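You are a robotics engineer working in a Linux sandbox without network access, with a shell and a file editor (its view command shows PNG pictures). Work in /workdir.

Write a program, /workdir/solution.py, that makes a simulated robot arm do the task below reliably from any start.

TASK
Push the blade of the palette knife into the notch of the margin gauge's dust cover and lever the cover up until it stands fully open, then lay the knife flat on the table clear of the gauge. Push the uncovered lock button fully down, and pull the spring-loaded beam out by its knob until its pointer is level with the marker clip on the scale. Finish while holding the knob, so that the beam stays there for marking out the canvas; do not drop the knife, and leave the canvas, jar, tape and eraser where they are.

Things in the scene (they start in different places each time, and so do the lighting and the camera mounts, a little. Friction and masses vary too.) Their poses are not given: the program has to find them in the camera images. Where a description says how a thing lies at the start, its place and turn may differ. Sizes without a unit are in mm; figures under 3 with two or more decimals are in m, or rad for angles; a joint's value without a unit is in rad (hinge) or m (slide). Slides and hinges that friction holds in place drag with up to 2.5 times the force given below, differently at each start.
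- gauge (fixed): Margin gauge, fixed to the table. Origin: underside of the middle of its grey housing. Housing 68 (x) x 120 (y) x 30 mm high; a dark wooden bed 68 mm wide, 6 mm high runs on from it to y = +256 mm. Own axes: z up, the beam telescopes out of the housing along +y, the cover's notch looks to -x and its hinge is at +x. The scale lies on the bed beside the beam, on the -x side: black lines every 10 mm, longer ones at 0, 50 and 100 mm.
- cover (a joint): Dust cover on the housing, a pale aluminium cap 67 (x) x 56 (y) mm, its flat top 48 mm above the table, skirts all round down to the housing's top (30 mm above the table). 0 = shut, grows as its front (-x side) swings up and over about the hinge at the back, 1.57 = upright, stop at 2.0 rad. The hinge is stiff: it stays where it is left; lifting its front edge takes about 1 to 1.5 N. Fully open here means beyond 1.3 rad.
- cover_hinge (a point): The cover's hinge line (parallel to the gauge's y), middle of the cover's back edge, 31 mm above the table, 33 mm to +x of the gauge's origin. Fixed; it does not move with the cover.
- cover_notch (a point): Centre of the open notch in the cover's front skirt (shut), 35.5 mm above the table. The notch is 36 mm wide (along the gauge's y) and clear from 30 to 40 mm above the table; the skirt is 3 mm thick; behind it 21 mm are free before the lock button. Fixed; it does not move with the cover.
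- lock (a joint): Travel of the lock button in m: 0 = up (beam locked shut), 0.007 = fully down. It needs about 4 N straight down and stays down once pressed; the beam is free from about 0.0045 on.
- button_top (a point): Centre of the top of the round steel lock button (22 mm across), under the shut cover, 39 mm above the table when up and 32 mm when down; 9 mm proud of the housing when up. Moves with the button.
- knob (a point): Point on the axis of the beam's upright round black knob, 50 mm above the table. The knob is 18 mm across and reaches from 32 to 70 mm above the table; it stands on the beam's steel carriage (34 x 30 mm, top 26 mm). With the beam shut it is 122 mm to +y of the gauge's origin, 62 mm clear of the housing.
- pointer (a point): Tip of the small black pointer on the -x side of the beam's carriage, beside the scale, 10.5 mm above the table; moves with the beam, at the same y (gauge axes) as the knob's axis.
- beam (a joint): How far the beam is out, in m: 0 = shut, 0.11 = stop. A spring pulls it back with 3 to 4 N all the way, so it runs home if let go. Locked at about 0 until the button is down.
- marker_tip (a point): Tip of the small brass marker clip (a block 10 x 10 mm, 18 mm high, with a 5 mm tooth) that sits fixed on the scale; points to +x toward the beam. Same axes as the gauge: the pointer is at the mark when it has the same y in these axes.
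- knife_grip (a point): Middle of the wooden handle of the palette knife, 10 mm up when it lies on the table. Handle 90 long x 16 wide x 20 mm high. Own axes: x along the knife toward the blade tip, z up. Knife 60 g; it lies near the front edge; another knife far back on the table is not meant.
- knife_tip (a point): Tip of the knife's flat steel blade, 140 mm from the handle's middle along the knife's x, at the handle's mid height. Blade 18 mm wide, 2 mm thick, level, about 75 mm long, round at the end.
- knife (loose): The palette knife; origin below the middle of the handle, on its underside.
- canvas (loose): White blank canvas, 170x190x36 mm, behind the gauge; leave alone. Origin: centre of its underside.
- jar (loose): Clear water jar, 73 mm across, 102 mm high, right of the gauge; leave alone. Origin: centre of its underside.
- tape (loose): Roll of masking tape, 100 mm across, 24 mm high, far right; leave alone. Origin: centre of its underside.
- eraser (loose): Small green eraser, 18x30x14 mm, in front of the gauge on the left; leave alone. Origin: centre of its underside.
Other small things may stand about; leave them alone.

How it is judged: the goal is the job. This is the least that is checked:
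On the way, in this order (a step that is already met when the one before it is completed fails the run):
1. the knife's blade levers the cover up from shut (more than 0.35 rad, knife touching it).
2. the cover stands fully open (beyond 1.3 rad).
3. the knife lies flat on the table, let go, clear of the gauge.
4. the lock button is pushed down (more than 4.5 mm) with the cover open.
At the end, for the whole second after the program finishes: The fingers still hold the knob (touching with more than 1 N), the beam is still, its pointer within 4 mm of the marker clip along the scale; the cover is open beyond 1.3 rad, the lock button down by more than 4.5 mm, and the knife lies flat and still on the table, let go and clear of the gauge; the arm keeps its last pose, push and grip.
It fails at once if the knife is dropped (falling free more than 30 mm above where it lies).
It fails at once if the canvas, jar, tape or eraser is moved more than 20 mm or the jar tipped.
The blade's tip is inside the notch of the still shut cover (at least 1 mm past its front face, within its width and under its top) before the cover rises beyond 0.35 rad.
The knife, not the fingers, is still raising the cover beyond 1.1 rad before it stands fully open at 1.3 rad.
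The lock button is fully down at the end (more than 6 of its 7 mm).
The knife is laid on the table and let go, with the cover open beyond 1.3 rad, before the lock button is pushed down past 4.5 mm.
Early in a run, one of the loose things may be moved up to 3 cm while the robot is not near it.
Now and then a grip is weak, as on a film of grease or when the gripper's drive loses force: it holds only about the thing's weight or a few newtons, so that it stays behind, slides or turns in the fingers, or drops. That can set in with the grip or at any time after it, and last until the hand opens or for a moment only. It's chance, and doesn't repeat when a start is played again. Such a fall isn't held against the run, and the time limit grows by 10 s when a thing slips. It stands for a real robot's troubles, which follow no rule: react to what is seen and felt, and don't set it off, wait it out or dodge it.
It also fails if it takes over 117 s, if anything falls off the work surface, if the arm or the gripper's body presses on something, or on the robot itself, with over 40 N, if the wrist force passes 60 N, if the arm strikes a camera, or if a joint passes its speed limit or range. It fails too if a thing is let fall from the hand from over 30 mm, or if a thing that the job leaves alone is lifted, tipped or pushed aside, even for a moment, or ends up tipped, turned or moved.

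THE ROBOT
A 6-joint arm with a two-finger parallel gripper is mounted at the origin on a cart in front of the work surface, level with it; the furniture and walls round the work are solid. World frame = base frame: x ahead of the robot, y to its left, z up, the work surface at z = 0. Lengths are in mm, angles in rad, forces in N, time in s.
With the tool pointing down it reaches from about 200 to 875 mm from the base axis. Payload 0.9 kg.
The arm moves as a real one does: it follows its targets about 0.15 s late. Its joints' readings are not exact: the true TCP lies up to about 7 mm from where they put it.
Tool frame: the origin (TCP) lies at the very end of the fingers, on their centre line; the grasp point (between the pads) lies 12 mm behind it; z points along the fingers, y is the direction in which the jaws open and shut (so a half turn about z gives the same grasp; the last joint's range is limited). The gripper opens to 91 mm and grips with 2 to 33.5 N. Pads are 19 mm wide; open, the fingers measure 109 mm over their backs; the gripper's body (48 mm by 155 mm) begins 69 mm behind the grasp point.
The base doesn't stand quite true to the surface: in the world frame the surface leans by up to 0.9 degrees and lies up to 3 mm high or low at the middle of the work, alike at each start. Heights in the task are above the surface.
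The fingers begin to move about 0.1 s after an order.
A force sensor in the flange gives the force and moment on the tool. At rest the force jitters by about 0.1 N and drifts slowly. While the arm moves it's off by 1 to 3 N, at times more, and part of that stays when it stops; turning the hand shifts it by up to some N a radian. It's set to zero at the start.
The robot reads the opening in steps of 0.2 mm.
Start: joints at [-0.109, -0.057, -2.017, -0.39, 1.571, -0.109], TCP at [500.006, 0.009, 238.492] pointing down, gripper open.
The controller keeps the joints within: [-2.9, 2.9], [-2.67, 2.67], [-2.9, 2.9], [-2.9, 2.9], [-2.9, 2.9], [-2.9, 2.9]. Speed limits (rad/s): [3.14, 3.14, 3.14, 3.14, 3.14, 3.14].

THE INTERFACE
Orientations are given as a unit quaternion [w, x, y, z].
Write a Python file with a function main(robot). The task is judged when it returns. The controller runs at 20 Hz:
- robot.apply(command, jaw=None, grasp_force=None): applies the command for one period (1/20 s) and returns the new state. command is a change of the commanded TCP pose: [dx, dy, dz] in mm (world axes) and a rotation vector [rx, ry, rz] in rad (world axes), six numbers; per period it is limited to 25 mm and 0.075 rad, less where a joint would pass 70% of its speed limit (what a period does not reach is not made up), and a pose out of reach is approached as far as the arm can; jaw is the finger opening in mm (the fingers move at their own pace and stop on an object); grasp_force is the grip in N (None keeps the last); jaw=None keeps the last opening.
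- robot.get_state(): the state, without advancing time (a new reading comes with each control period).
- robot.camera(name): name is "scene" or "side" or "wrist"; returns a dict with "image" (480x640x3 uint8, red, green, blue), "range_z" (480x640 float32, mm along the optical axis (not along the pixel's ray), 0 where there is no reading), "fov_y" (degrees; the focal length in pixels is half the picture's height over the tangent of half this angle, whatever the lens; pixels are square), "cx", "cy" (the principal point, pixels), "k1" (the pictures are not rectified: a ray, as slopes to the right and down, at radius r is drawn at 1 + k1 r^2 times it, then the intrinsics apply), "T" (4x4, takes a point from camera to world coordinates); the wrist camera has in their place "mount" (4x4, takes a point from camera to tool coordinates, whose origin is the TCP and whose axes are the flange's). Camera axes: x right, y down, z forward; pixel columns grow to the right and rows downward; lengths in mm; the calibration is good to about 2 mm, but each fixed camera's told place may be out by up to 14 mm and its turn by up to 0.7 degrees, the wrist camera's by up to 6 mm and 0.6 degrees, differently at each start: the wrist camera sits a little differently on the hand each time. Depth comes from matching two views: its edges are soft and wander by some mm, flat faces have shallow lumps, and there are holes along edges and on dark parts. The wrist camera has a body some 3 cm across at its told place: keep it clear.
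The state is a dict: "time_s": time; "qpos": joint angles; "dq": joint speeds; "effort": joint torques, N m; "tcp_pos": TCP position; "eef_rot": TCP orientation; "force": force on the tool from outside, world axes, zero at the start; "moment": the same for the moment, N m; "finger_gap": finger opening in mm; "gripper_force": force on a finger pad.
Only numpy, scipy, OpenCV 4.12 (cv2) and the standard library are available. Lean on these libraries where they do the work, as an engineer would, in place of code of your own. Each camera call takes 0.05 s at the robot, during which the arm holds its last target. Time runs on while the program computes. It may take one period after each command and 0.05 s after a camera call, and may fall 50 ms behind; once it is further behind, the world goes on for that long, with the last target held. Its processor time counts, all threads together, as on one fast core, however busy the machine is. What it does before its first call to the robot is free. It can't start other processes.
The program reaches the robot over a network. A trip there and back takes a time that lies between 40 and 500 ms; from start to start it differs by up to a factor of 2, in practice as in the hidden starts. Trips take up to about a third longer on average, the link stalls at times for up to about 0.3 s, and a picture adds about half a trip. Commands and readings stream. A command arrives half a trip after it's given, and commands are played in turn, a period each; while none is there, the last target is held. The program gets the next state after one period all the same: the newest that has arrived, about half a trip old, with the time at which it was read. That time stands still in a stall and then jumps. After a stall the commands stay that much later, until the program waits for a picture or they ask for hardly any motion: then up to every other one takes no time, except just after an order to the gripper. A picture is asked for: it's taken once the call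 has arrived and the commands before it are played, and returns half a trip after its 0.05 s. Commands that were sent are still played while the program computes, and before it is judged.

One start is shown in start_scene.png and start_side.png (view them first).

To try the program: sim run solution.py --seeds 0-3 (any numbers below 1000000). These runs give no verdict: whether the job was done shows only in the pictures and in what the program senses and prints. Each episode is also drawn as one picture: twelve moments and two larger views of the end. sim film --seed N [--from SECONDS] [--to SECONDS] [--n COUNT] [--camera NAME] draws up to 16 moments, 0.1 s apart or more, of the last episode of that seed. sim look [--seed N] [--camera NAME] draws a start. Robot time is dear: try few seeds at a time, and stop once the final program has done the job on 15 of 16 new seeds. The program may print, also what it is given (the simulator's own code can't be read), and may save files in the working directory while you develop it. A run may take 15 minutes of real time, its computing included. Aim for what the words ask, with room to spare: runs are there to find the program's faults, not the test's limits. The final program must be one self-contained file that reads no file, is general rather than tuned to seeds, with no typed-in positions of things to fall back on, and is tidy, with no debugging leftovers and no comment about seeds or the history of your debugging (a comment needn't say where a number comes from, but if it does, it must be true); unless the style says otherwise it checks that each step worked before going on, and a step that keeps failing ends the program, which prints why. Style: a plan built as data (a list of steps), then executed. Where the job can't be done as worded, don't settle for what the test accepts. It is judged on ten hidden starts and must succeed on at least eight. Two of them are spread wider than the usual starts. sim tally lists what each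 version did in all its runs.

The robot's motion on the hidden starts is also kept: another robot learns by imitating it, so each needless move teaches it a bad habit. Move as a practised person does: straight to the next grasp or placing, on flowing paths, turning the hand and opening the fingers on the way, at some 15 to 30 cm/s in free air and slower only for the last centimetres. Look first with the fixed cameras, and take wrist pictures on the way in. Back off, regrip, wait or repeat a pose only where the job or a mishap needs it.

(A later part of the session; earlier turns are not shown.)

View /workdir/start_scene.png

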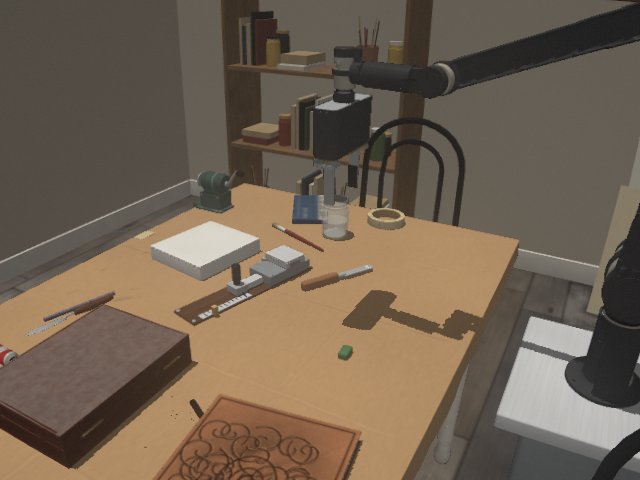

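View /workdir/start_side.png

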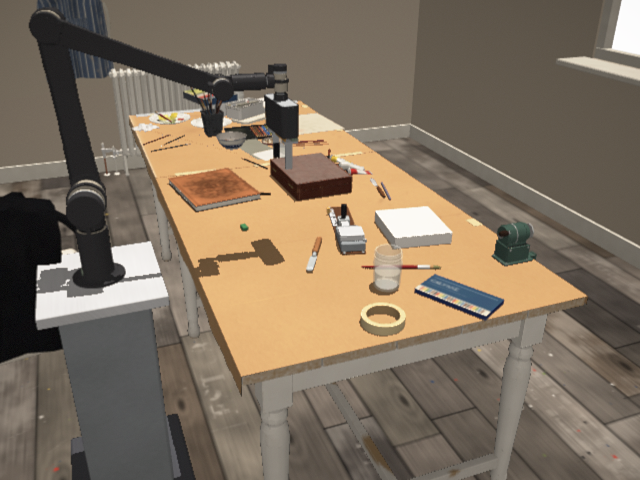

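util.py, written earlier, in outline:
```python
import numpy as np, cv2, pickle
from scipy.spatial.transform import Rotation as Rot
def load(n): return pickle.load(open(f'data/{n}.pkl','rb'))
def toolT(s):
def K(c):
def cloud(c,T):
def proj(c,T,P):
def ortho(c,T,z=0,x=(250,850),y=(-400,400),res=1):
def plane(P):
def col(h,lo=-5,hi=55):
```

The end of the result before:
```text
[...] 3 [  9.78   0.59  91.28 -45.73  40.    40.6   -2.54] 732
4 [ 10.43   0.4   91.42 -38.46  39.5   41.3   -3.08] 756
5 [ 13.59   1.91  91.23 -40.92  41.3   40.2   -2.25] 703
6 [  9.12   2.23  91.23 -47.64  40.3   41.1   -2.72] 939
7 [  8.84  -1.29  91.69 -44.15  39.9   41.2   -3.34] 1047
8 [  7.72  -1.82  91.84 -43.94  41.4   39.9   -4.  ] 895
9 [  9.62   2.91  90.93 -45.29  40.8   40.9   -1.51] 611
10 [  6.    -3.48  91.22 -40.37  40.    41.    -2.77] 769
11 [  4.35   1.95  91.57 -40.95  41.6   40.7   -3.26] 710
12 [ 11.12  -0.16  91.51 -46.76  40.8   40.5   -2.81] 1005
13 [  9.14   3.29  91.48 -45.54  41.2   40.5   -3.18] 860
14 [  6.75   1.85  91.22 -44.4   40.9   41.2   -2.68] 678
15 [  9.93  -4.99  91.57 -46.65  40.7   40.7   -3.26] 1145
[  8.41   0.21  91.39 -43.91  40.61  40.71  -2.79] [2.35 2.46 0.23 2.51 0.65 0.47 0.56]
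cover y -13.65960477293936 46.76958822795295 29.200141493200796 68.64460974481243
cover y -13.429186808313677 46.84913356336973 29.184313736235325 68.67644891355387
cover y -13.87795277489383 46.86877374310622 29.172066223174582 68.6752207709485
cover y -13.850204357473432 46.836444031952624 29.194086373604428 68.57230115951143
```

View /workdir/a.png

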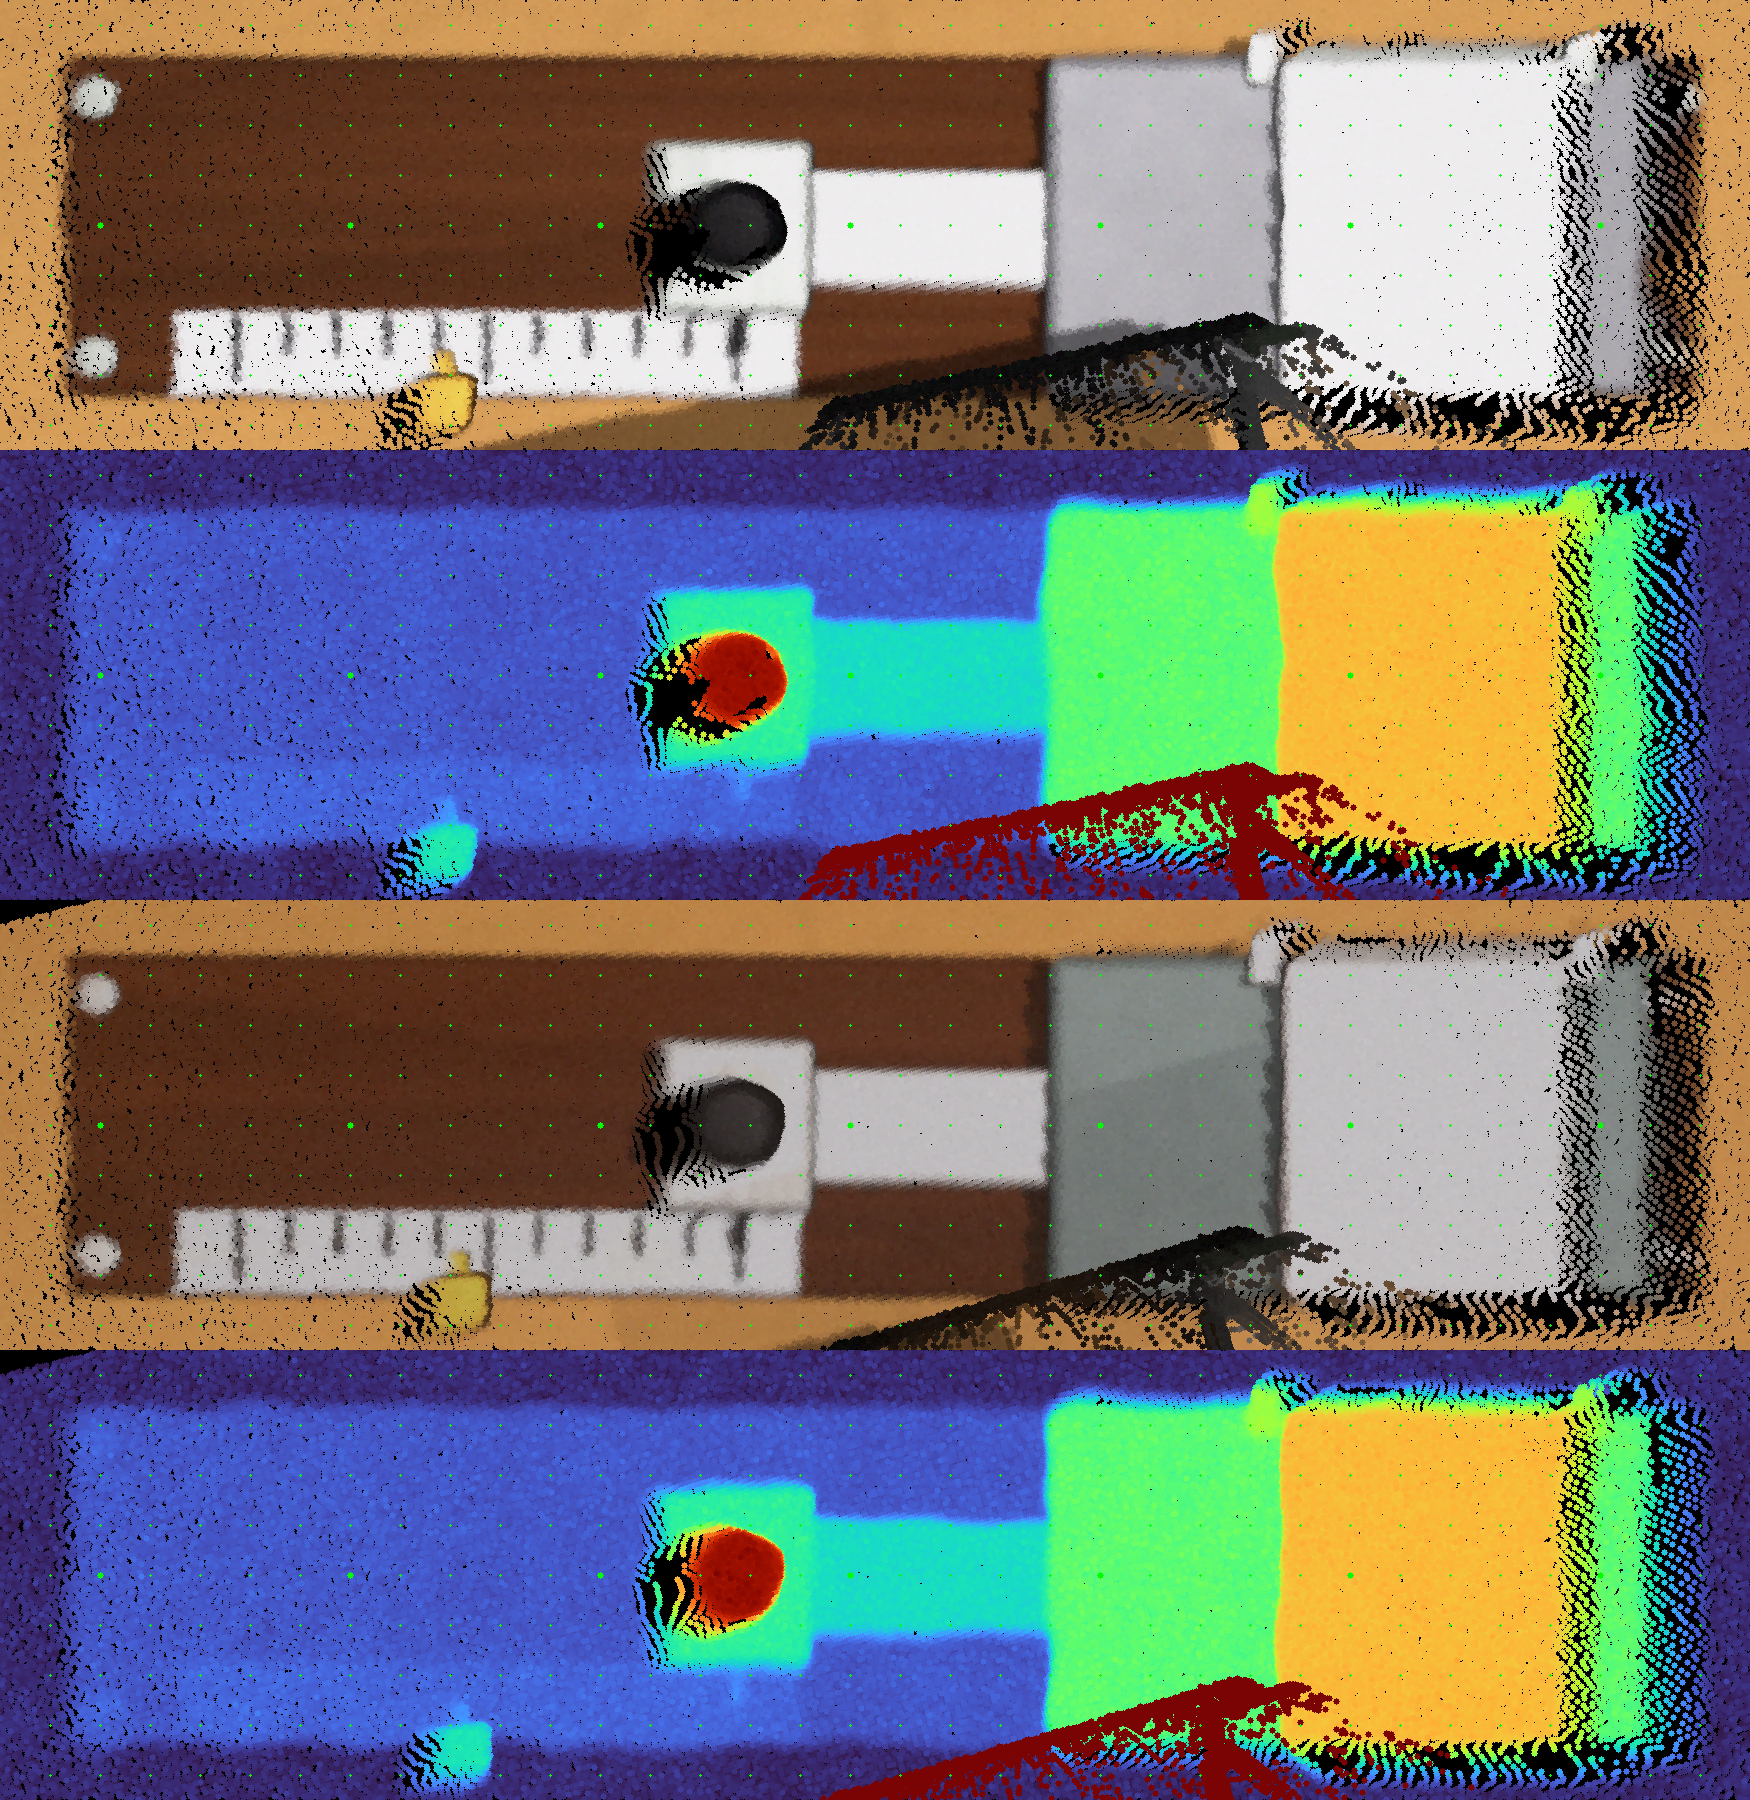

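```bash
cd /workdir; cat > p1.py <<'E'
"""Open the margin gauge's cover with the palette knife, unlock the beam and pull it to the mark.

Lengths are in mm, angles in rad, forces in N. A hand pose is [x, y, z, yaw, pitch]: the TCP, the
heading of the hand's camera side, and how far the fingers lean from straight down toward that
heading. The job is the list PLAN at the end of this file.
"""
import itertools
from dataclasses import dataclass
from typing import Callable

import cv2
import numpy as np
from scipy import ndimage
from scipy.optimize import least_squares
from scipy.spatial import cKDTree
from scipy.spatial.transform import Rotation

cv2.setNumThreads(1)

# The gauge, in its own axes.
COVER_Y = -14.0
COVER_FRONT_X = -34.0
NOTCH_Z = 35.5
HOUSING_TOP = 30.0
HINGE = np.array([33.0, COVER_Y, 31.0])
BUTTON_DOWN = np.array([1.0, COVER_Y, 32.0])
BUTTON_TRAVEL = 7.0
KNOB_Y = 122.0
KNOB_WIDTH = 18.0
MARKER_X = -35.0
MARKER_TOP = 18.0
BEAM_TRAVEL = 110.0

# The knife, in its own axes.
HANDLE_END = 45.0
HANDLE_WIDTH = 16.0
KNIFE_TIP = np.array([140.0, 0.0, 10.0])

# The robot.
PERIOD = 0.05
PAD_HALF_WIDTH = 9.5
PAD_LENGTH = 43.0
WRIST_LENGTH = 230.0
SHOULDER_OFFSET = 54.4
LAST_JOINT_LIMIT = 2.82
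FREE_SPEED = 260.0
TURN_SPEED = 1.35

# How the job is done.
LEAN = 0.44             # pitch at which the wrist camera sees both the blade and what lies ahead
GRIP_ALONG = 32.0       # a grip near the blade keeps the cover's leverage on it small
GRIP_FORCE = 33.5
JAW_READY = 40.0
LOOK_HEIGHT = 115.0
COVER_GOAL = 1.72
COVER_OPEN = 1.42
PRESS_FORCE = 15.0


class StepFailed(Exception):
    """A step did not work; `resume` names the step to go on from, if not the plan's own choice."""

    def __init__(self, reason, resume=None):
        super().__init__(reason)
        self.resume = resume


# ---------------------------------------------------------------- geometry

def wrap(angle):
    return (angle + np.pi) % (2 * np.pi) - np.pi


def frame(position, yaw=0.0, pitch=0.0):
    """4x4 frame with its x axis heading to `yaw` and raised by `pitch`."""
    matrix = np.eye(4)
    matrix[:3, :3] = Rotation.from_euler("ZY", [yaw, -pitch]).as_matrix()
    matrix[:3, 3] = position
    return matrix


def hand_frame(pose):
    """Frame at the TCP with x toward the camera side and z up the fingers."""
    return frame(pose[:3], pose[3], pose[4])


TOOL_TO_HAND = np.diag([1.0, -1.0, -1.0, 1.0])


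def to_world(matrix, points):
    return np.asarray(points) @ matrix[:3, :3].T + matrix[:3, 3]


def to_local(matrix, points):
    return (np.asarray(points) - matrix[:3, 3]) @ matrix[:3, :3]


def heading(matrix):
    return np.arctan2(-matrix[0, 1], matrix[1, 1])


def elevation(matrix):
    return np.arctan2(matrix[2, 0], matrix[2, 2])


def base_joint(hand):
    x, y, _ = to_world(hand, [0, 0, WRIST_LENGTH])
    return np.arctan2(y, x) - np.arcsin(min(1.0, SHOULDER_OFFSET / np.hypot(x, y)))


def pose_of(hand):
    """Pose of a hand frame, with the yaw wound the way that the last joint can follow."""
    base = base_joint(hand)
    return np.r_[hand[:3, 3], base + wrap(heading(hand) - base), elevation(hand)]


def reachable(hand):
    base = base_joint(hand)
    elbow_axis = np.array([-np.sin(base), np.cos(base), 0.0]) @ hand[:3, :3]
    last_joint = np.arctan2(-elbow_axis[0], elbow_axis[1])
    radius = np.hypot(*to_world(hand, [0, 0, WRIST_LENGTH])[:2])
    return abs(last_joint) < LAST_JOINT_LIMIT and 235 < radius < 820


def raised(pose, rise):
    return pose + [0, 0, rise, 0, 0]


def box_points(xs, ys, zs, spacing=8.0):
    """Points spread over the faces of a box."""
    axes = [np.linspace(lo, hi, int((hi - lo) / spacing) + 2) for lo, hi in (xs, ys, zs)]
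    grid = np.stack(np.meshgrid(*axes, indexing="ij"), -1)
    on_face = np.ones(grid.shape[:3], bool)
    on_face[1:-1, 1:-1, 1:-1] = False
    return grid[on_face]


FINGER_POINTS = box_points((-10, 10), (-JAW_READY / 2 - 7, JAW_READY / 2 + 7), (0, 75), 5.0)
BODY_POINTS = np.vstack([box_points((-24, 24), (-78, 78), (78, 160)),
                         box_points((50, 90), (-30, 10), (130, 170))])
KNIFE_POINTS = box_points((-HANDLE_END, KNIFE_TIP[0]), (-8, 8), (9, 11))


# ---------------------------------------------------------------- motion

class Arm:
    """Streams smooth paths to the robot and keeps track of the commanded pose."""

    def __init__(self, robot):
        self.robot = robot
        self.state = robot.get_state()
        self.pose = pose_of(self.hand)

    @property
    def hand(self):
        """The hand frame as last read."""
        tool = np.eye(4)
        tool[:3, :3] = Rotation.from_quat(self.state["eef_rot"], scalar_first=True).as_matrix()
        tool[:3, 3] = self.state["tcp_pos"]
        return tool @ TOOL_TO_HAND

    @property
    def force(self):
        return np.array(self.state["force"])

    @property
    def gap(self):
        return self.state["finger_gap"]

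    def command(self, pose, jaw=None):
        turn = Rotation.from_matrix(hand_frame(pose)[:3, :3] @ hand_frame(self.pose)[:3, :3].T)
        change = np.r_[pose[:3] - self.pose[:3], turn.as_rotvec()]
        self.state = self.robot.apply(change, jaw=jaw, grasp_force=None if jaw is None else GRIP_FORCE)
        self.pose = np.array(pose)

    def hold(self, seconds, until=lambda: False):
        for _ in range(round(seconds / PERIOD)):
            self.command(self.pose)
            if until():
                return True
        return False

    def follow(self, legs, jaw=None, jaw_leg=0, blend=0.45, force_limit=20.0, stop=lambda: False):
        """Flow through `legs` of (pose, speed), rounding the corners over `blend` seconds.

        The fingers are sent to `jaw` as leg number `jaw_leg` begins. Returns False if the move
        was cut short, by `stop` or because the force changed by more than `force_limit`.
        """
        poses = np.array([self.pose] + [pose for pose, _ in legs])
        spans = np.diff(poses, axis=0)
        durations = np.maximum(np.linalg.norm(spans[:, :3], axis=1) / [speed for _, speed in legs],
                               np.linalg.norm(spans[:, 3:], axis=1) / TURN_SPEED)
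        knots = np.r_[0, np.cumsum(durations + 1e-6)]
        window = np.hanning(round(blend / PERIOD) + 2)[1:-1]
        times = PERIOD * np.arange(2 - len(window), knots[-1] / PERIOD + len(window))
        path = np.column_stack([np.convolve(np.interp(times, knots, axis), window / window.sum(), "valid")
                                for axis in poses.T])
        jaw_period = int((knots[jaw_leg] + blend / 2) / PERIOD) if jaw_leg else 0
        rest = self.force
        for period, pose in enumerate(path):
            self.command(pose, jaw if period == jaw_period else None)
            if stop() or np.linalg.norm(self.force - rest) > force_limit:
                return False
        return True

    def grip(self):
        """Close the fingers until they stop, on a thing or on each other."""
        self.command(self.pose, jaw=0.0)
        self.hold(2.0, until=lambda: self.gap < 2 or self.state["gripper_force"] > 0.7 * GRIP_FORCE)

    def release(self):
        self.command(self.pose, jaw=JAW_READY)
        self.hold(0.2)

    def picture(self, name):
        shot = self.robot.camera(name)
        self.state = self.robot.get_state()
        return shot


# ---------------------------------------------------------------- seeing

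def camera_points(shot):
    """The depth picture as points in camera axes; holes lie at the origin."""
    depth = shot["range_z"]
    rows, columns = depth.shape
    focal = rows / 2 / np.tan(np.radians(shot["fov_y"]) / 2)
    intrinsics = np.array([[focal, 0, shot["cx"]], [0, focal, shot["cy"]], [0, 0, 1]])
    pixels = np.stack(np.meshgrid(np.arange(columns), np.arange(rows)), -1).astype(np.float32)
    rays = cv2.undistortPoints(pixels.reshape(-1, 1, 2), intrinsics, np.array([shot["k1"], 0, 0, 0]))
    return np.dstack([rays.reshape(rows, columns, 2) * depth[..., None], depth])


def cluster_at(values, percentile, width=1.5):
    """Middle of the values that lie close to the given percentile."""
    if len(values) < 30:
        raise StepFailed("too few depth readings")
    seed = np.percentile(values, percentile, method="nearest")
    return np.median(values[np.abs(values - seed) < width])


def calibrate_mount(shot, gap):
    """The wrist camera's frame in the hand, shifted so that the open fingers are seen in place."""
    mount = TOOL_TO_HAND @ shot["mount"]
    x, y, z = to_world(mount, camera_points(shot)[shot["range_z"] > 0]).T
    pads = (z > 12) & (z < 32) & (np.abs(x) < 25)
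    front = cluster_at(x[pads], 90)
    inner = (x < front - 3) & (x > front - 12)
    middle = (cluster_at(y[pads & inner & (y < 0)], 50) + cluster_at(y[pads & inner & (y > 0)], 50)) / 2
    ledge = inner & (np.abs(np.abs(y - middle) - gap / 2 - 1) < 0.8) & (np.abs(z - PAD_LENGTH) < 12)
    mount[:3, 3] -= [front - PAD_HALF_WIDTH, middle, cluster_at(z[ledge], 80) - PAD_LENGTH]
    return mount


class Grid:
    """Square cells over a rectangle of the table."""

    def __init__(self, low, high, cell):
        self.low, self.high, self.cell = np.array(low, float), np.array(high, float), cell
        self.shape = tuple(np.ceil((self.high - self.low) / cell).astype(int))

    def contains(self, points):
        return np.all((points[..., :2] >= self.low) & (points[..., :2] < self.high), axis=-1)

    def index(self, points):
        cells = np.clip(((points[..., :2] - self.low) / self.cell).astype(int), 0, np.array(self.shape) - 1)
        return cells[..., 0], cells[..., 1]

    def centres(self, cells):
        return self.low + (np.asarray(cells) + 0.5) * self.cell

    def heights(self, relief):
        """Greatest height in each cell, NaN where nothing was seen."""
        relief = relief[self.contains(relief)]
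        heights = np.full(self.shape, np.nan)
        np.fmax.at(heights.ravel(), np.ravel_multi_index(self.index(relief), self.shape), relief[:, 2])
        return heights


WORKSPACE = Grid((150, -640), (930, 560), 4.0)


class View:
    """A depth picture without the hand: `points` in the world, `relief` with heights over the table."""

    def __init__(self, shot, camera, arm):
        depth = shot["range_z"]
        points = to_world(camera, camera_points(shot).reshape(-1, 3))
        x, y, z = to_local(arm.hand, points).T
        fingers = (np.abs(x) < 14) & (np.abs(np.abs(y) - arm.gap / 2 - 7) < 8) & (z > -3)
        body = (np.abs(x) < 45) & (np.abs(y) < 100) & (z > 60)
        hand = cv2.dilate((fingers | body).reshape(depth.shape).astype(np.uint8), np.ones((7, 7)))
        near = cv2.erode(np.where(depth > 0, depth, np.float32(1e6)), np.ones((3, 3)))
        smeared = cv2.dilate(depth, np.ones((3, 3))) - near > 0.03 * depth
        keep = ((depth > 0) & ~smeared & (hand == 0)).ravel() & WORKSPACE.contains(points)
        keep &= (points[:, 2] > -40) & (points[:, 2] < 260)
        self.hand = arm.hand
        self.points = points[keep]
        self.saturation = cv2.cvtColor(shot["image"], cv2.COLOR_RGB2HSV)[..., 1].ravel()[keep]
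        self.plane = self._fit_table(self.points[::11])
        self.relief = self.points.copy()
        self.relief[:, 2] -= self.table_z(self.points)

    @staticmethod
    def _fit_table(points):
        points = points[np.abs(points[:, 2]) < 35]
        design = np.c_[points[:, :2], np.ones(len(points))]
        plane = np.array([0, 0, cluster_at(points[:, 2], 35)])
        for tolerance in (8, 5, 3, 2, 2, 2):
            on_table = np.abs(points[:, 2] - design @ plane) < tolerance
            plane = np.linalg.lstsq(design[on_table], points[on_table, 2], rcond=None)[0]
        return plane

    def table_z(self, points):
        return points[..., :2] @ self.plane[:2] + self.plane[2]

    def on_table(self, flat):
        """World frame of a thing that was found at frame `flat` in the relief."""
        tilt = np.eye(4)
        tilt[:3, :3] = Rotation.from_rotvec([self.plane[1], -self.plane[0], 0]).as_matrix()
        placed = tilt @ flat
        placed[:3, 3] = flat[:3, 3] + [0, 0, self.table_z(flat[:3, 3])]
        return placed


class Shape:
    """A thing as seen from above: blocks (x0, x1, y0, y1, height) in a border of bare table.

    A block of height NaN marks a part that moves and is left out of the comparison.
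    """

    def __init__(self, blocks, border, ceiling):
        corners = np.array(blocks)[:, :4]
        self.low = corners[:, [0, 2]].min(0) - border
        self.high = corners[:, [1, 3]].max(0) + border
        self.ceiling = ceiling
        raster = np.zeros((self.high - self.low).astype(int))
        for x0, x1, y0, y1, height in blocks:
            (i0, j0), (i1, j1) = (np.array([[x0, y0], [x1, y1]]) - self.low).astype(int)
            raster[i0:i1, j0:j1] = height
        self.known = np.isfinite(raster).astype(float)
        nearest = ndimage.distance_transform_edt(self.known == 0, return_distances=False, return_indices=True)
        self.raster = ndimage.gaussian_filter(raster[tuple(nearest)], 1.5)

    def sample(self, local):
        """Height at points in the thing's axes, and whether each point takes part."""
        cells = (local[:, :2] - self.low - 0.5).T
        return (ndimage.map_coordinates(self.raster, cells, order=1, mode="nearest"),
                ndimage.map_coordinates(self.known, cells, order=0))

    def search(self, relief, grid, yaws, unseen_cost=5.0):
        """Best match over a grid and headings: its frame and its root mean square height error."""
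        middle = np.r_[(self.low + self.high) / 2, 0]
        half = int(np.linalg.norm(self.high - self.low) / 2 / grid.cell) + 1
        heights = np.pad(grid.heights(relief), half, constant_values=np.nan)
        seen = np.isfinite(heights).astype(np.float32)
        heights = np.clip(np.nan_to_num(heights), 0, self.ceiling).astype(np.float32)
        excess = heights ** 2 - unseen_cost ** 2 * seen
        size = 2 * half + 1
        offsets = np.c_[(np.indices((size, size)).reshape(2, -1).T - half) * grid.cell, np.zeros(size * size)]
        best = (np.inf, None)
        for yaw in yaws:
            turn = frame([0, 0, 0], yaw)
            model, mask = (a.reshape(size, size).astype(np.float32)
                           for a in self.sample(to_local(turn, offsets) + middle))
            cost = sum(cv2.matchTemplate(image, template, cv2.TM_CCORR) for image, template in
                       ((excess, mask), (heights, -2 * model * mask), (seen, model ** 2 * mask)))
            cell = np.unravel_index(np.argmin(cost), cost.shape)
            error = np.sqrt(max(0.0, cost[cell] / mask.sum() + unseen_cost ** 2))
            if error < best[0]:
                best = (error, frame(np.r_[grid.centres(cell), 0] - to_world(turn, middle), yaw))
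        return best[1], best[0]

    def refine(self, relief, guess, propped=False):
        """Least-squares fit from a guess: its frame and its mean height error.

        With `propped`, the thing may also be raised and pitched.
        """
        local = to_local(guess, relief)
        relief = relief[np.all((local[:, :2] > self.low) & (local[:, :2] < self.high), axis=1)]
        relief = relief[::len(relief) // 6000 + 1]
        relief = relief[self.sample(to_local(guess, relief))[1] > 0]
        if len(relief) < 100:
            return guess, np.inf

        def errors(values):
            points = to_local(frame([*values[:2], 0], values[2]), relief)
            model = self.sample(points)[0]
            if propped:
                model += np.clip(model / 10, 0, 1) * (values[3] + values[4] * points[:, 0])
            return model - relief[:, 2]

        count = 5 if propped else 3
        fit = least_squares(errors, np.r_[guess[:2, 3], heading(guess), 0, 0][:count], loss="soft_l1", f_scale=2.0,
                            x_scale=[1, 1, 0.01, 1, 0.01][:count], ftol=1e-4, max_nfev=30)
        x, y, yaw, rise, slope = np.r_[fit.x, 0, 0][:5]
        return frame([x, y, rise], yaw, np.arctan(slope)), np.minimum(np.abs(fit.fun), 10).mean()


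GAUGE_FIXED = [(-34, 34, -70, 256, 6), (-34, 34, -60, 60, HOUSING_TOP)]
GAUGE_BEAM = [(-12, 12, 60, 107, 20), (-17, 17, 107, 137, 26), (-8, 8, 114, 130, 70)]
GAUGE_SHUT = Shape(GAUGE_FIXED + GAUGE_BEAM + [(-34, 33, -42, 14, 48)], border=16, ceiling=70)
GAUGE_ANY = Shape(GAUGE_FIXED + GAUGE_BEAM + [(-40, 50, -50, 22, np.nan)], border=14, ceiling=70)
KNIFE = Shape([(-45, 45, -8, 8, 19), (45, 65, -6, 6, 15), (65, 135, -9, 9, 11), (135, 139, -6, 6, 11)],
              border=12, ceiling=26)
ALL_HEADINGS = np.arange(-np.pi, np.pi, np.pi / 30)


def around(place, radius, cell):
    return Grid(place[:2] - radius, place[:2] + radius, cell)


def find_gauge(view, shape, guess):
    """The gauge's frame in a wrist view's relief, near a guess."""
    relief = view.relief[view.relief[:, 2] < 75]
    middle = to_world(guess, np.r_[(shape.low + shape.high) / 2, 0])
    flat = frame([*guess[:2, 3], 0], heading(guess))
    for _ in range(2):
        flat, error = shape.refine(relief, flat)
    if error > 2.5:
        raise StepFailed(f"the wrist camera does not find the gauge (fit {error:.1f} mm)")
    return flat


def cover_angle(view, gauge):
    """How far the cover stands open, from the direction of its front edge as seen from the hinge."""
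    x, y, z = (to_local(gauge, view.points) - HINGE).T
    edge = (np.abs(np.abs(y) - 20) < 7) & (np.abs(np.hypot(x, z) - 66) < 4) & (z > 8)
    return cluster_at(np.arctan2(z[edge], -x[edge]), 85, width=0.05) - np.arctan2(16, 66)


def knife_in_hand(view, expected):
    """The held knife's frame in the hand, or None if its blade is not seen ahead of the fingers."""
    aloft = view.relief[:, 2] > 55
    points = to_local(view.hand, view.points[aloft])
    steel = view.saturation[aloft] < 90
    reach = np.hypot(points[:, 0], points[:, 2])
    in_line = np.abs(points[:, 1]) < 7
    tip_reach = np.linalg.norm(to_world(expected, KNIFE_TIP))
    blade = points[in_line & (reach > tip_reach - 65) & (reach < tip_reach - 22)]
    if len(blade) < 150:
        return None
    dx, dz, x0, z0 = cv2.fitLine(blade[:, ::2].astype(np.float32), cv2.DIST_HUBER, 0, 0.01, 0.01).ravel()
    outward = np.sign(dx * x0 + dz * z0)
    face = frame([x0, 0, z0], pitch=np.arctan2(dz * outward, dx * outward))
    local = to_local(face, points[in_line & ~steel & (reach < 90)])
    handle = local[np.abs(local[:, 2] - 7) < 4, 0]
    middle = np.percentile(handle, 99) - HANDLE_END if len(handle) > 100 else to_local(face, expected[:3, 3])[0]
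    return face @ frame([middle, 0, -KNIFE_TIP[2] - 1])


def marker_y(view, gauge):
    """Where the marker clip sits along the gauge, from the middle of its top."""
    x, y, z = to_local(gauge, view.points).T
    top = (np.abs(x - MARKER_X) < 6) & (np.abs(z - MARKER_TOP) < 3.5)
    top &= (y > KNOB_Y) & (y < KNOB_Y + BEAM_TRAVEL + 8)
    return cluster_at(y[top], 50, width=9)


def button_rise(view, gauge):
    """How far the button stands above its lowest position."""
    x, y, z = (to_local(gauge, view.points) - BUTTON_DOWN).T
    housing = (np.abs(x) < 20) & (y > 16) & (y < 40)
    proud = cluster_at(z[np.hypot(x, y) < 8], 50) - cluster_at(z[housing], 50)
    return proud - (BUTTON_DOWN[2] - HOUSING_TOP)
E
cat > t2.py <<'E'
import time
from util import load,col
from p1 import *
np.set_printoptions(precision=2,suppress=True)
class R:
    def __init__(s,d): s.d=d
    def get_state(s): return s.d['state']
f=lambda T:np.r_[T[:2,3].round(),np.degrees(heading(T)).round(1)]
for s in range(16):
    d=load(f's{s}');arm=Arm(R(d));t=time.process_time();out=[s];V=[];G=[]
    for n in('scene','side'):
        v=View(d[n],d[n]['T'],arm);r=v.relief[v.relief[:,2]<130]
        g,e=GAUGE_SHUT.search(r,Grid(WORKSPACE.low,WORKSPACE.high,8),np.arange(-1.2,1.21,.1),12);g,e2=GAUGE_SHUT.refine(r,g)
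        k,e3=KNIFE.search(r,Grid(WORKSPACE.low,WORKSPACE.high,5),ALL_HEADINGS)
        out+=[f(g),round(float(e),1),round(e2,1),f(k),round(float(e3),1),'|'];V.append(r);G.append(g)
    m=(G[0][:3,3]+G[1][:3,3])/2;r=np.vstack([v+m-g[:3,3] for v,g in zip(V,G)]);t1=time.process_time()
    k,e3=KNIFE.search(r,Grid(WORKSPACE.low,WORKSPACE.high,5),ALL_HEADINGS);t2=time.process_time()
    v=View(d['wrist'],arm.hand@calibrate_mount(d['wrist'],arm.gap),arm);t3=time.process_time()
    g=frame(m,heading(G[0]));g2,e=GAUGE_SHUT.refine(v.relief,g);g2,e=GAUGE_SHUT.refine(v.relief,g2)
    print(*out,f(k),round(float(e3),1),'W',f(g2)-f(g),round(e,1),np.diff([t,t1,t2,t3,time.process_time()]))
E
OMP_NUM_THREADS=1 python3 t2.py
```

```text
0 [558.  -86.  -17.2] 9.2 3.4 [213. 196.  90.] 4.2 | [565.  -71.  -15.8] 9.5 4.5 [ 212. -260.  -90.] 4.3 | [ 213. -194.   90.] 4.3 W [ 4.  -2.   0.2] 1.2 [0.49 0.12 0.11 0.06]
1 [686.  -82.   15.9] 8.8 2.8 [228. 170.  90.] 4.2 | [ 367.  -713.     5.6] 9.6 4.3 [ 546. -102. -120.] 3.7 | [387. 350. -90.] 4.3 W [ 31.  -38.    8.5] 3.7 [0.48 0.12 0.09 0.13]
2 [  13.  -192.   -80.7] 9.6 2.1 [217.  24. -90.] 4.2 | [  60.  -348.   -62.7] 9.6 2.9 [ 232. -376.  -90.] 4.3 | [208. -20.  90.] 4.2 W [  4.  -56.   12.7] 0.7 [0.46 0.13 0.11 0.04]
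3 [542.  -46.    2.4] 8.8 2.7 [227.  80. -90.] 4.2 | [549.  -42.    3.9] 9.1 4.7 [ 232. -260.  -90.] 4.2 | [ 228. -364.   90.] 4.2 W [-14.  -7.   0.] 1.3 [0.45 0.12 0.1  0.06]
4 [625.  -24.  -14.3] 9.6 3.2 [ 223. -230.   90.] 4.2 | [ 477.  -696.    10.5] 9.6 4.3 [ 213. -380.   90.] 4.2 | [287. 484. -90.] 4.3 W [  12. -161.    7.] 0.7 [0.47 0.12 0.1  0.09]
5 [ 437.  -628.    19.4] 9.5 2.3 [232.  90. -90.] 4.2 | [ 402.  -711.     1.3] 9.6 4.1 [ 213. -300.   90.] 4.2 | [ 217. -140.  -90.] 4.2 W [0. 0. 0.] inf [0.45 0.12 0.09 0.02]
6 [ 359.  -626.     8.4] 9.6 3.0 [233. 226.  90.] 4.2 | [ 436.  -705.     7.1] 9.6 3.8 [ 233. -460.   90.] 4.3 | [177.  14. -90.] 4.3 W [0. 0. 0.] inf [0.43 0.11 0.1  0.02]
7 [611.  -12.  -10.5] 9.3 3.4 [208. 140.  90.] 4.3 | [ 185.  -751.   -32.1] 9.6 3.3 [ 213. -114.   90.] 4.2 | [422. 454. -90.] 4.4 W [  14.  -167.     2.8] 0.6 [0.43 0.11 0.1  0.09]
8 [576.   -4.    9.4] 7.7 2.7 [233. 200.  90.] 4.2 | [ 272. -723.   -5.] 9.6 3.9 [ 556. -312. -120.] 3.6 | [ 787. -230.  -90.] 4.1 W [-196.  -233.   -43.8] 0.6 [0.45 0.11 0.08 0.07]
9 [529.   16.   10.5] 8.6 2.5 [212. 194. -90.] 4.2 | [ 311.  -709.     0.3] 9.6 4.1 [ 208. -154.   90.] 4.2 | [312. 450. -90.] 4.3 W [  82.  -176.    13.1] 0.6 [0.43 0.11 0.09 0.07]
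10 [ 518.  -680.    11.1] 9.6 1.8 [218.  40.  90.] 4.2 | [ 484. -680.    7.] 9.6 4.1 [ 644. -518. -180.] 4.2 | [ 203. -124.   90.] 4.2 W [0. 0. 0.] inf [0.41 0.11 0.09 0.02]
11 [576.  -28.  -15.6] 9.3 3.4 [ 528. -247.  -78.] 3.9 | [ 256. -751.  -47.] 9.6 3.2 [ 223. -480.   90.] 4.2 | [377. 470. -90.] 4.2 W [   2.  -158.     1.4] inf [0.4  0.1  0.09 0.08]
12 [539. -75. -11.] 8.1 3.0 [ 223. -420.   90.] 4.3 | [ 478.  -652.    17.1] 9.6 3.1 [ 208. -120.   90.] 4.2 | [ 907. -270.  -90.] 4.1 W [-12.    8.    3.4] 5.6 [0.43 0.12 0.1  0.09]
13 [676.  -66.   -7.9] 9.1 3.1 [ 433. -142.  -78.] 3.1 | [381.  258.  175.5] 9.7 2.3 [ 300. -533.    0.] 4.2 | [288.  13. -78.] 3.2 W [-14.  242.   -8.1] 0.6 [0.46 0.11 0.1  0.06]
14 [685.  -26.   13.7] 9.1 3.0 [222. 104. -90.] 4.2 | [ 426.  -695.    -1.8] 9.5 4.5 [ 577.  -65. -114.] 4.1 | [343. 236.  90.] 4.2 W [  20.  -155.     0.2] 1.4 [0.46 0.11 0.1  0.12]
15 [ 549.  -663.    53.2] 9.6 1.6 [213.   0.  90.] 4.2 | [543.  -75.  -15.6] 9.2 4.3 [ 378. -195.   66.] 4.0 | [ 383. -485.   66.] 4.2 W [-91. -90. -26.] 3.9 [0.43 0.12 0.11 0.14]
```

```bash
cd /workdir; python3 - <<'E'
s=open('p1.py').read()
a=s.index('    def search(');b=s.index('    def refine(')
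s=s[:a]+'''    def search(self, relief, grid, yaws):
        """Best match over a grid and headings: its frame and its misfit (0 perfect, 1 bare table)."""
        middle = np.r_[(self.low + self.high) / 2, 0]
        half = int(np.linalg.norm(self.high - self.low) / 2 / grid.cell) + 1
        heights = np.pad(grid.mean_heights(relief), half, constant_values=np.nan)
        weights = np.where(np.isfinite(heights), 1.0, 0.75).astype(np.float32)
        heights = np.clip(np.nan_to_num(heights), 0, self.ceiling).astype(np.float32)
        size = 2 * half + 1
        offsets = np.c_[(np.indices((size, size)).reshape(2, -1).T - half) * grid.cell, np.zeros(size * size)]
        best = (None, np.inf)
        for yaw in yaws:
            turn = frame([0, 0, 0], yaw)
            model, mask = (np.minimum(a, self.ceiling).reshape(size, size).astype(np.float32)
                           for a in self.sample(to_local(turn, offsets) + middle))
            model *= mask
            cost = sum(cv2.matchTemplate(image, template, cv2.TM_CCORR) for image, template in
                       ((heights ** 2, mask), (heights, -2 * model), (weights, model ** 2))) / np.sum(model ** 2)
            cell = np.unravel_index(np.argmin(cost), cost.shape)
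            if cost[cell] < best[1]:
                best = (frame(np.r_[grid.centres(cell), 0] - to_world(turn, middle), yaw), cost[cell])
        return best

'''+s[b:]
a=s.index('    def heights(');b=s.index('WORKSPACE =')
s=s[:a]+'''    def _binned(self, relief):
        relief = relief[self.contains(relief)]
        return np.ravel_multi_index(self.index(relief), self.shape), relief[:, 2]

    def top_heights(self, relief):
        """Greatest height in each cell, NaN where nothing was seen."""
        heights = np.full(self.shape, np.nan)
        np.fmax.at(heights.ravel(), *self._binned(relief))
        return heights

    def mean_heights(self, relief):
        """Mean height in each cell, NaN where nothing was seen."""
        cells, heights = self._binned(relief)
        total, count = (np.bincount(cells, weights, np.prod(self.shape)) for weights in (heights, None))
        return (total / np.where(count > 0, count, np.nan)).reshape(self.shape)


'''+s[b:]
s=s.replace('ceiling=70','ceiling=52')
open('p1.py','w').write(s)
E
sed -i 's/,.1),12)/,.1))/; s/float(e),1/float(e),2/; s/float(e3),1/float(e3),2/g' t2.py; OMP_NUM_THREADS=1 python3 t2.py
```

```text
0 [558.  -86.  -17.2] 0.15 3.5 [ 446. -235. -144.] 0.36 | [565.  -71.  -15.8] 0.21 4.5 [ 448. -229. -150.] 0.38 | [ 453. -229. -150.] 0.29 W [ 4.  -2.   0.1] 1.2 [0.44 0.12 0.11 0.06]
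1 [686.  -82.   15.9] 0.18 2.9 [ 546. -102. -120.] 0.3 | [684.  -84.   16.4] 0.27 5.0 [ 546. -102. -120.] 0.31 | [ 546. -102. -120.] 0.16 W [-14.   -1.   -0.8] 1.5 [0.42 0.11 0.08 0.05]
2 [668.  -90.  -13.6] 0.16 3.7 [ 499. -178.   60.] 0.3 | [686.  -79.  -12.6] 0.23 4.4 [ 509. -173.   60.] 0.26 | [ 504. -173.   60.] 0.18 W [-10.  -22.   -1.6] 2.4 [0.35 0.1  0.08 0.04]
3 [542.  -46.    2.4] 0.16 2.7 [ 581. -280.  144.] 0.33 | [549.  -42.    3.9] 0.2 4.7 [ 591. -285.  144.] 0.42 | [ 591. -285.  144.] 0.3 W [-14.  -7.   0.] 1.3 [0.38 0.1  0.08 0.05]
4 [625.  -24.  -14.3] 0.16 3.2 [ 500. -184. -126.] 0.39 | [621.  -18.  -11.8] 0.27 4.5 [ 494. -183. -132.] 0.35 | [ 495. -184. -126.] 0.26 W [-1.  -8.  -0.7] 1.3 [0.41 0.11 0.09 0.05]
5 [532.   57.   -6.7] 0.13 3.0 [ 480. -227.   24.] 0.37 | [513.   61.   -6.8] 0.21 4.6 [ 457. -231.   30.] 0.44 | [ 467. -231.   30.] 0.29 W [-2.  -6.  -1.3] 1.5 [0.4  0.11 0.09 0.05]
6 [697.  11.  -4.] 0.17 3.6 [ 495. -192.   24.] 0.37 | [699.   10.   -4.5] 0.26 4.5 [ 487. -196.   30.] 0.43 | [ 490. -192.   24.] 0.32 W [0. 0. 0.] 4.2 [0.41 0.11 0.1  0.02]
7 [611.  -12.  -10.5] 0.17 3.5 [ 362. -186.  -96.] 0.27 | [609.   -2.   -8.9] 0.24 4.3 [ 367. -187. -102.] 0.29 | [ 362. -186.  -96.] 0.26 W [ 8.  -9.   0.6] 1.4 [0.42 0.13 0.09 0.06]
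8 [576.   -4.    9.4] 0.11 2.7 [ 561. -302. -120.] 0.44 | [573.  -16.    7.5] 0.21 4.7 [ 551. -317. -120.] 0.18 | [ 556. -307. -120.] 0.21 W [-10.    4.   -0.2] 1.2 [0.44 0.12 0.1  0.05]
9 [529.   16.   10.5] 0.15 2.6 [ 468. -185.  -66.] 0.23 | [522.   33.   11.4] 0.25 4.8 [ 468. -180.  -66.] 0.39 | [ 468. -180.  -66.] 0.2 W [  8.  -16.   -1.4] 1.3 [0.43 0.12 0.1  0.05]
10 [678.  -49.  -12.3] 0.14 3.4 [ 481. -137.   48.] 0.38 | [678.  -36.  -12.7] 0.25 4.7 [ 485. -126.   54.] 0.35 | [ 481. -132.   48.] 0.29 W [  1.  -14.   -1.6] 2.4 [0.41 0.12 0.1  0.04]
11 [576.  -28.  -15.6] 0.16 3.5 [ 528. -247.  -78.] 0.22 | [574.  -18.  -13.4] 0.3 4.2 [ 528. -242.  -78.] 0.4 | [ 528. -242.  -78.] 0.23 W [-1.  -7.  -1.2] 1.3 [0.43 0.12 0.1  0.06]
12 [539. -75. -11.] 0.16 3.0 [ 418. -262.   18.] 0.42 | [524.  -64.   -9.6] 0.22 4.3 [ 403. -247.   18.] 0.38 | [ 413. -252.   18.] 0.31 W [ 5.  -7.  -0.6] 1.2 [0.45 0.14 0.1  0.06]
13 [676.  -66.   -7.9] 0.16 3.3 [ 433. -142.  -78.] 0.22 | [682.  -57.   -6.9] 0.21 4.8 [ 443. -147.  -78.] 0.29 | [ 438. -147.  -78.] 0.16 W [ 1.  -9.  -3.5] 2.1 [0.46 0.13 0.11 0.04]
14 [685.  -26.   13.7] 0.17 3.0 [ 587.  -55. -114.] 0.32 | [670.  -41.   11.3] 0.22 5.0 [ 572.  -75. -114.] 0.29 | [ 577.  -63. -108.] 0.2 W [ 2. -9. -2.] 1.5 [0.43 0.13 0.1  0.06]
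15 [533.  -93.  -15.7] 0.18 3.3 [ 364. -208.   60.] 0.35 | [543.  -75.  -15.6] 0.17 4.3 [ 378. -195.   66.] 0.21 | [ 373. -200.   66.] 0.21 W [-1.  -2.  -0.5] 1.2 [0.45 0.13 0.1  0.06]
```

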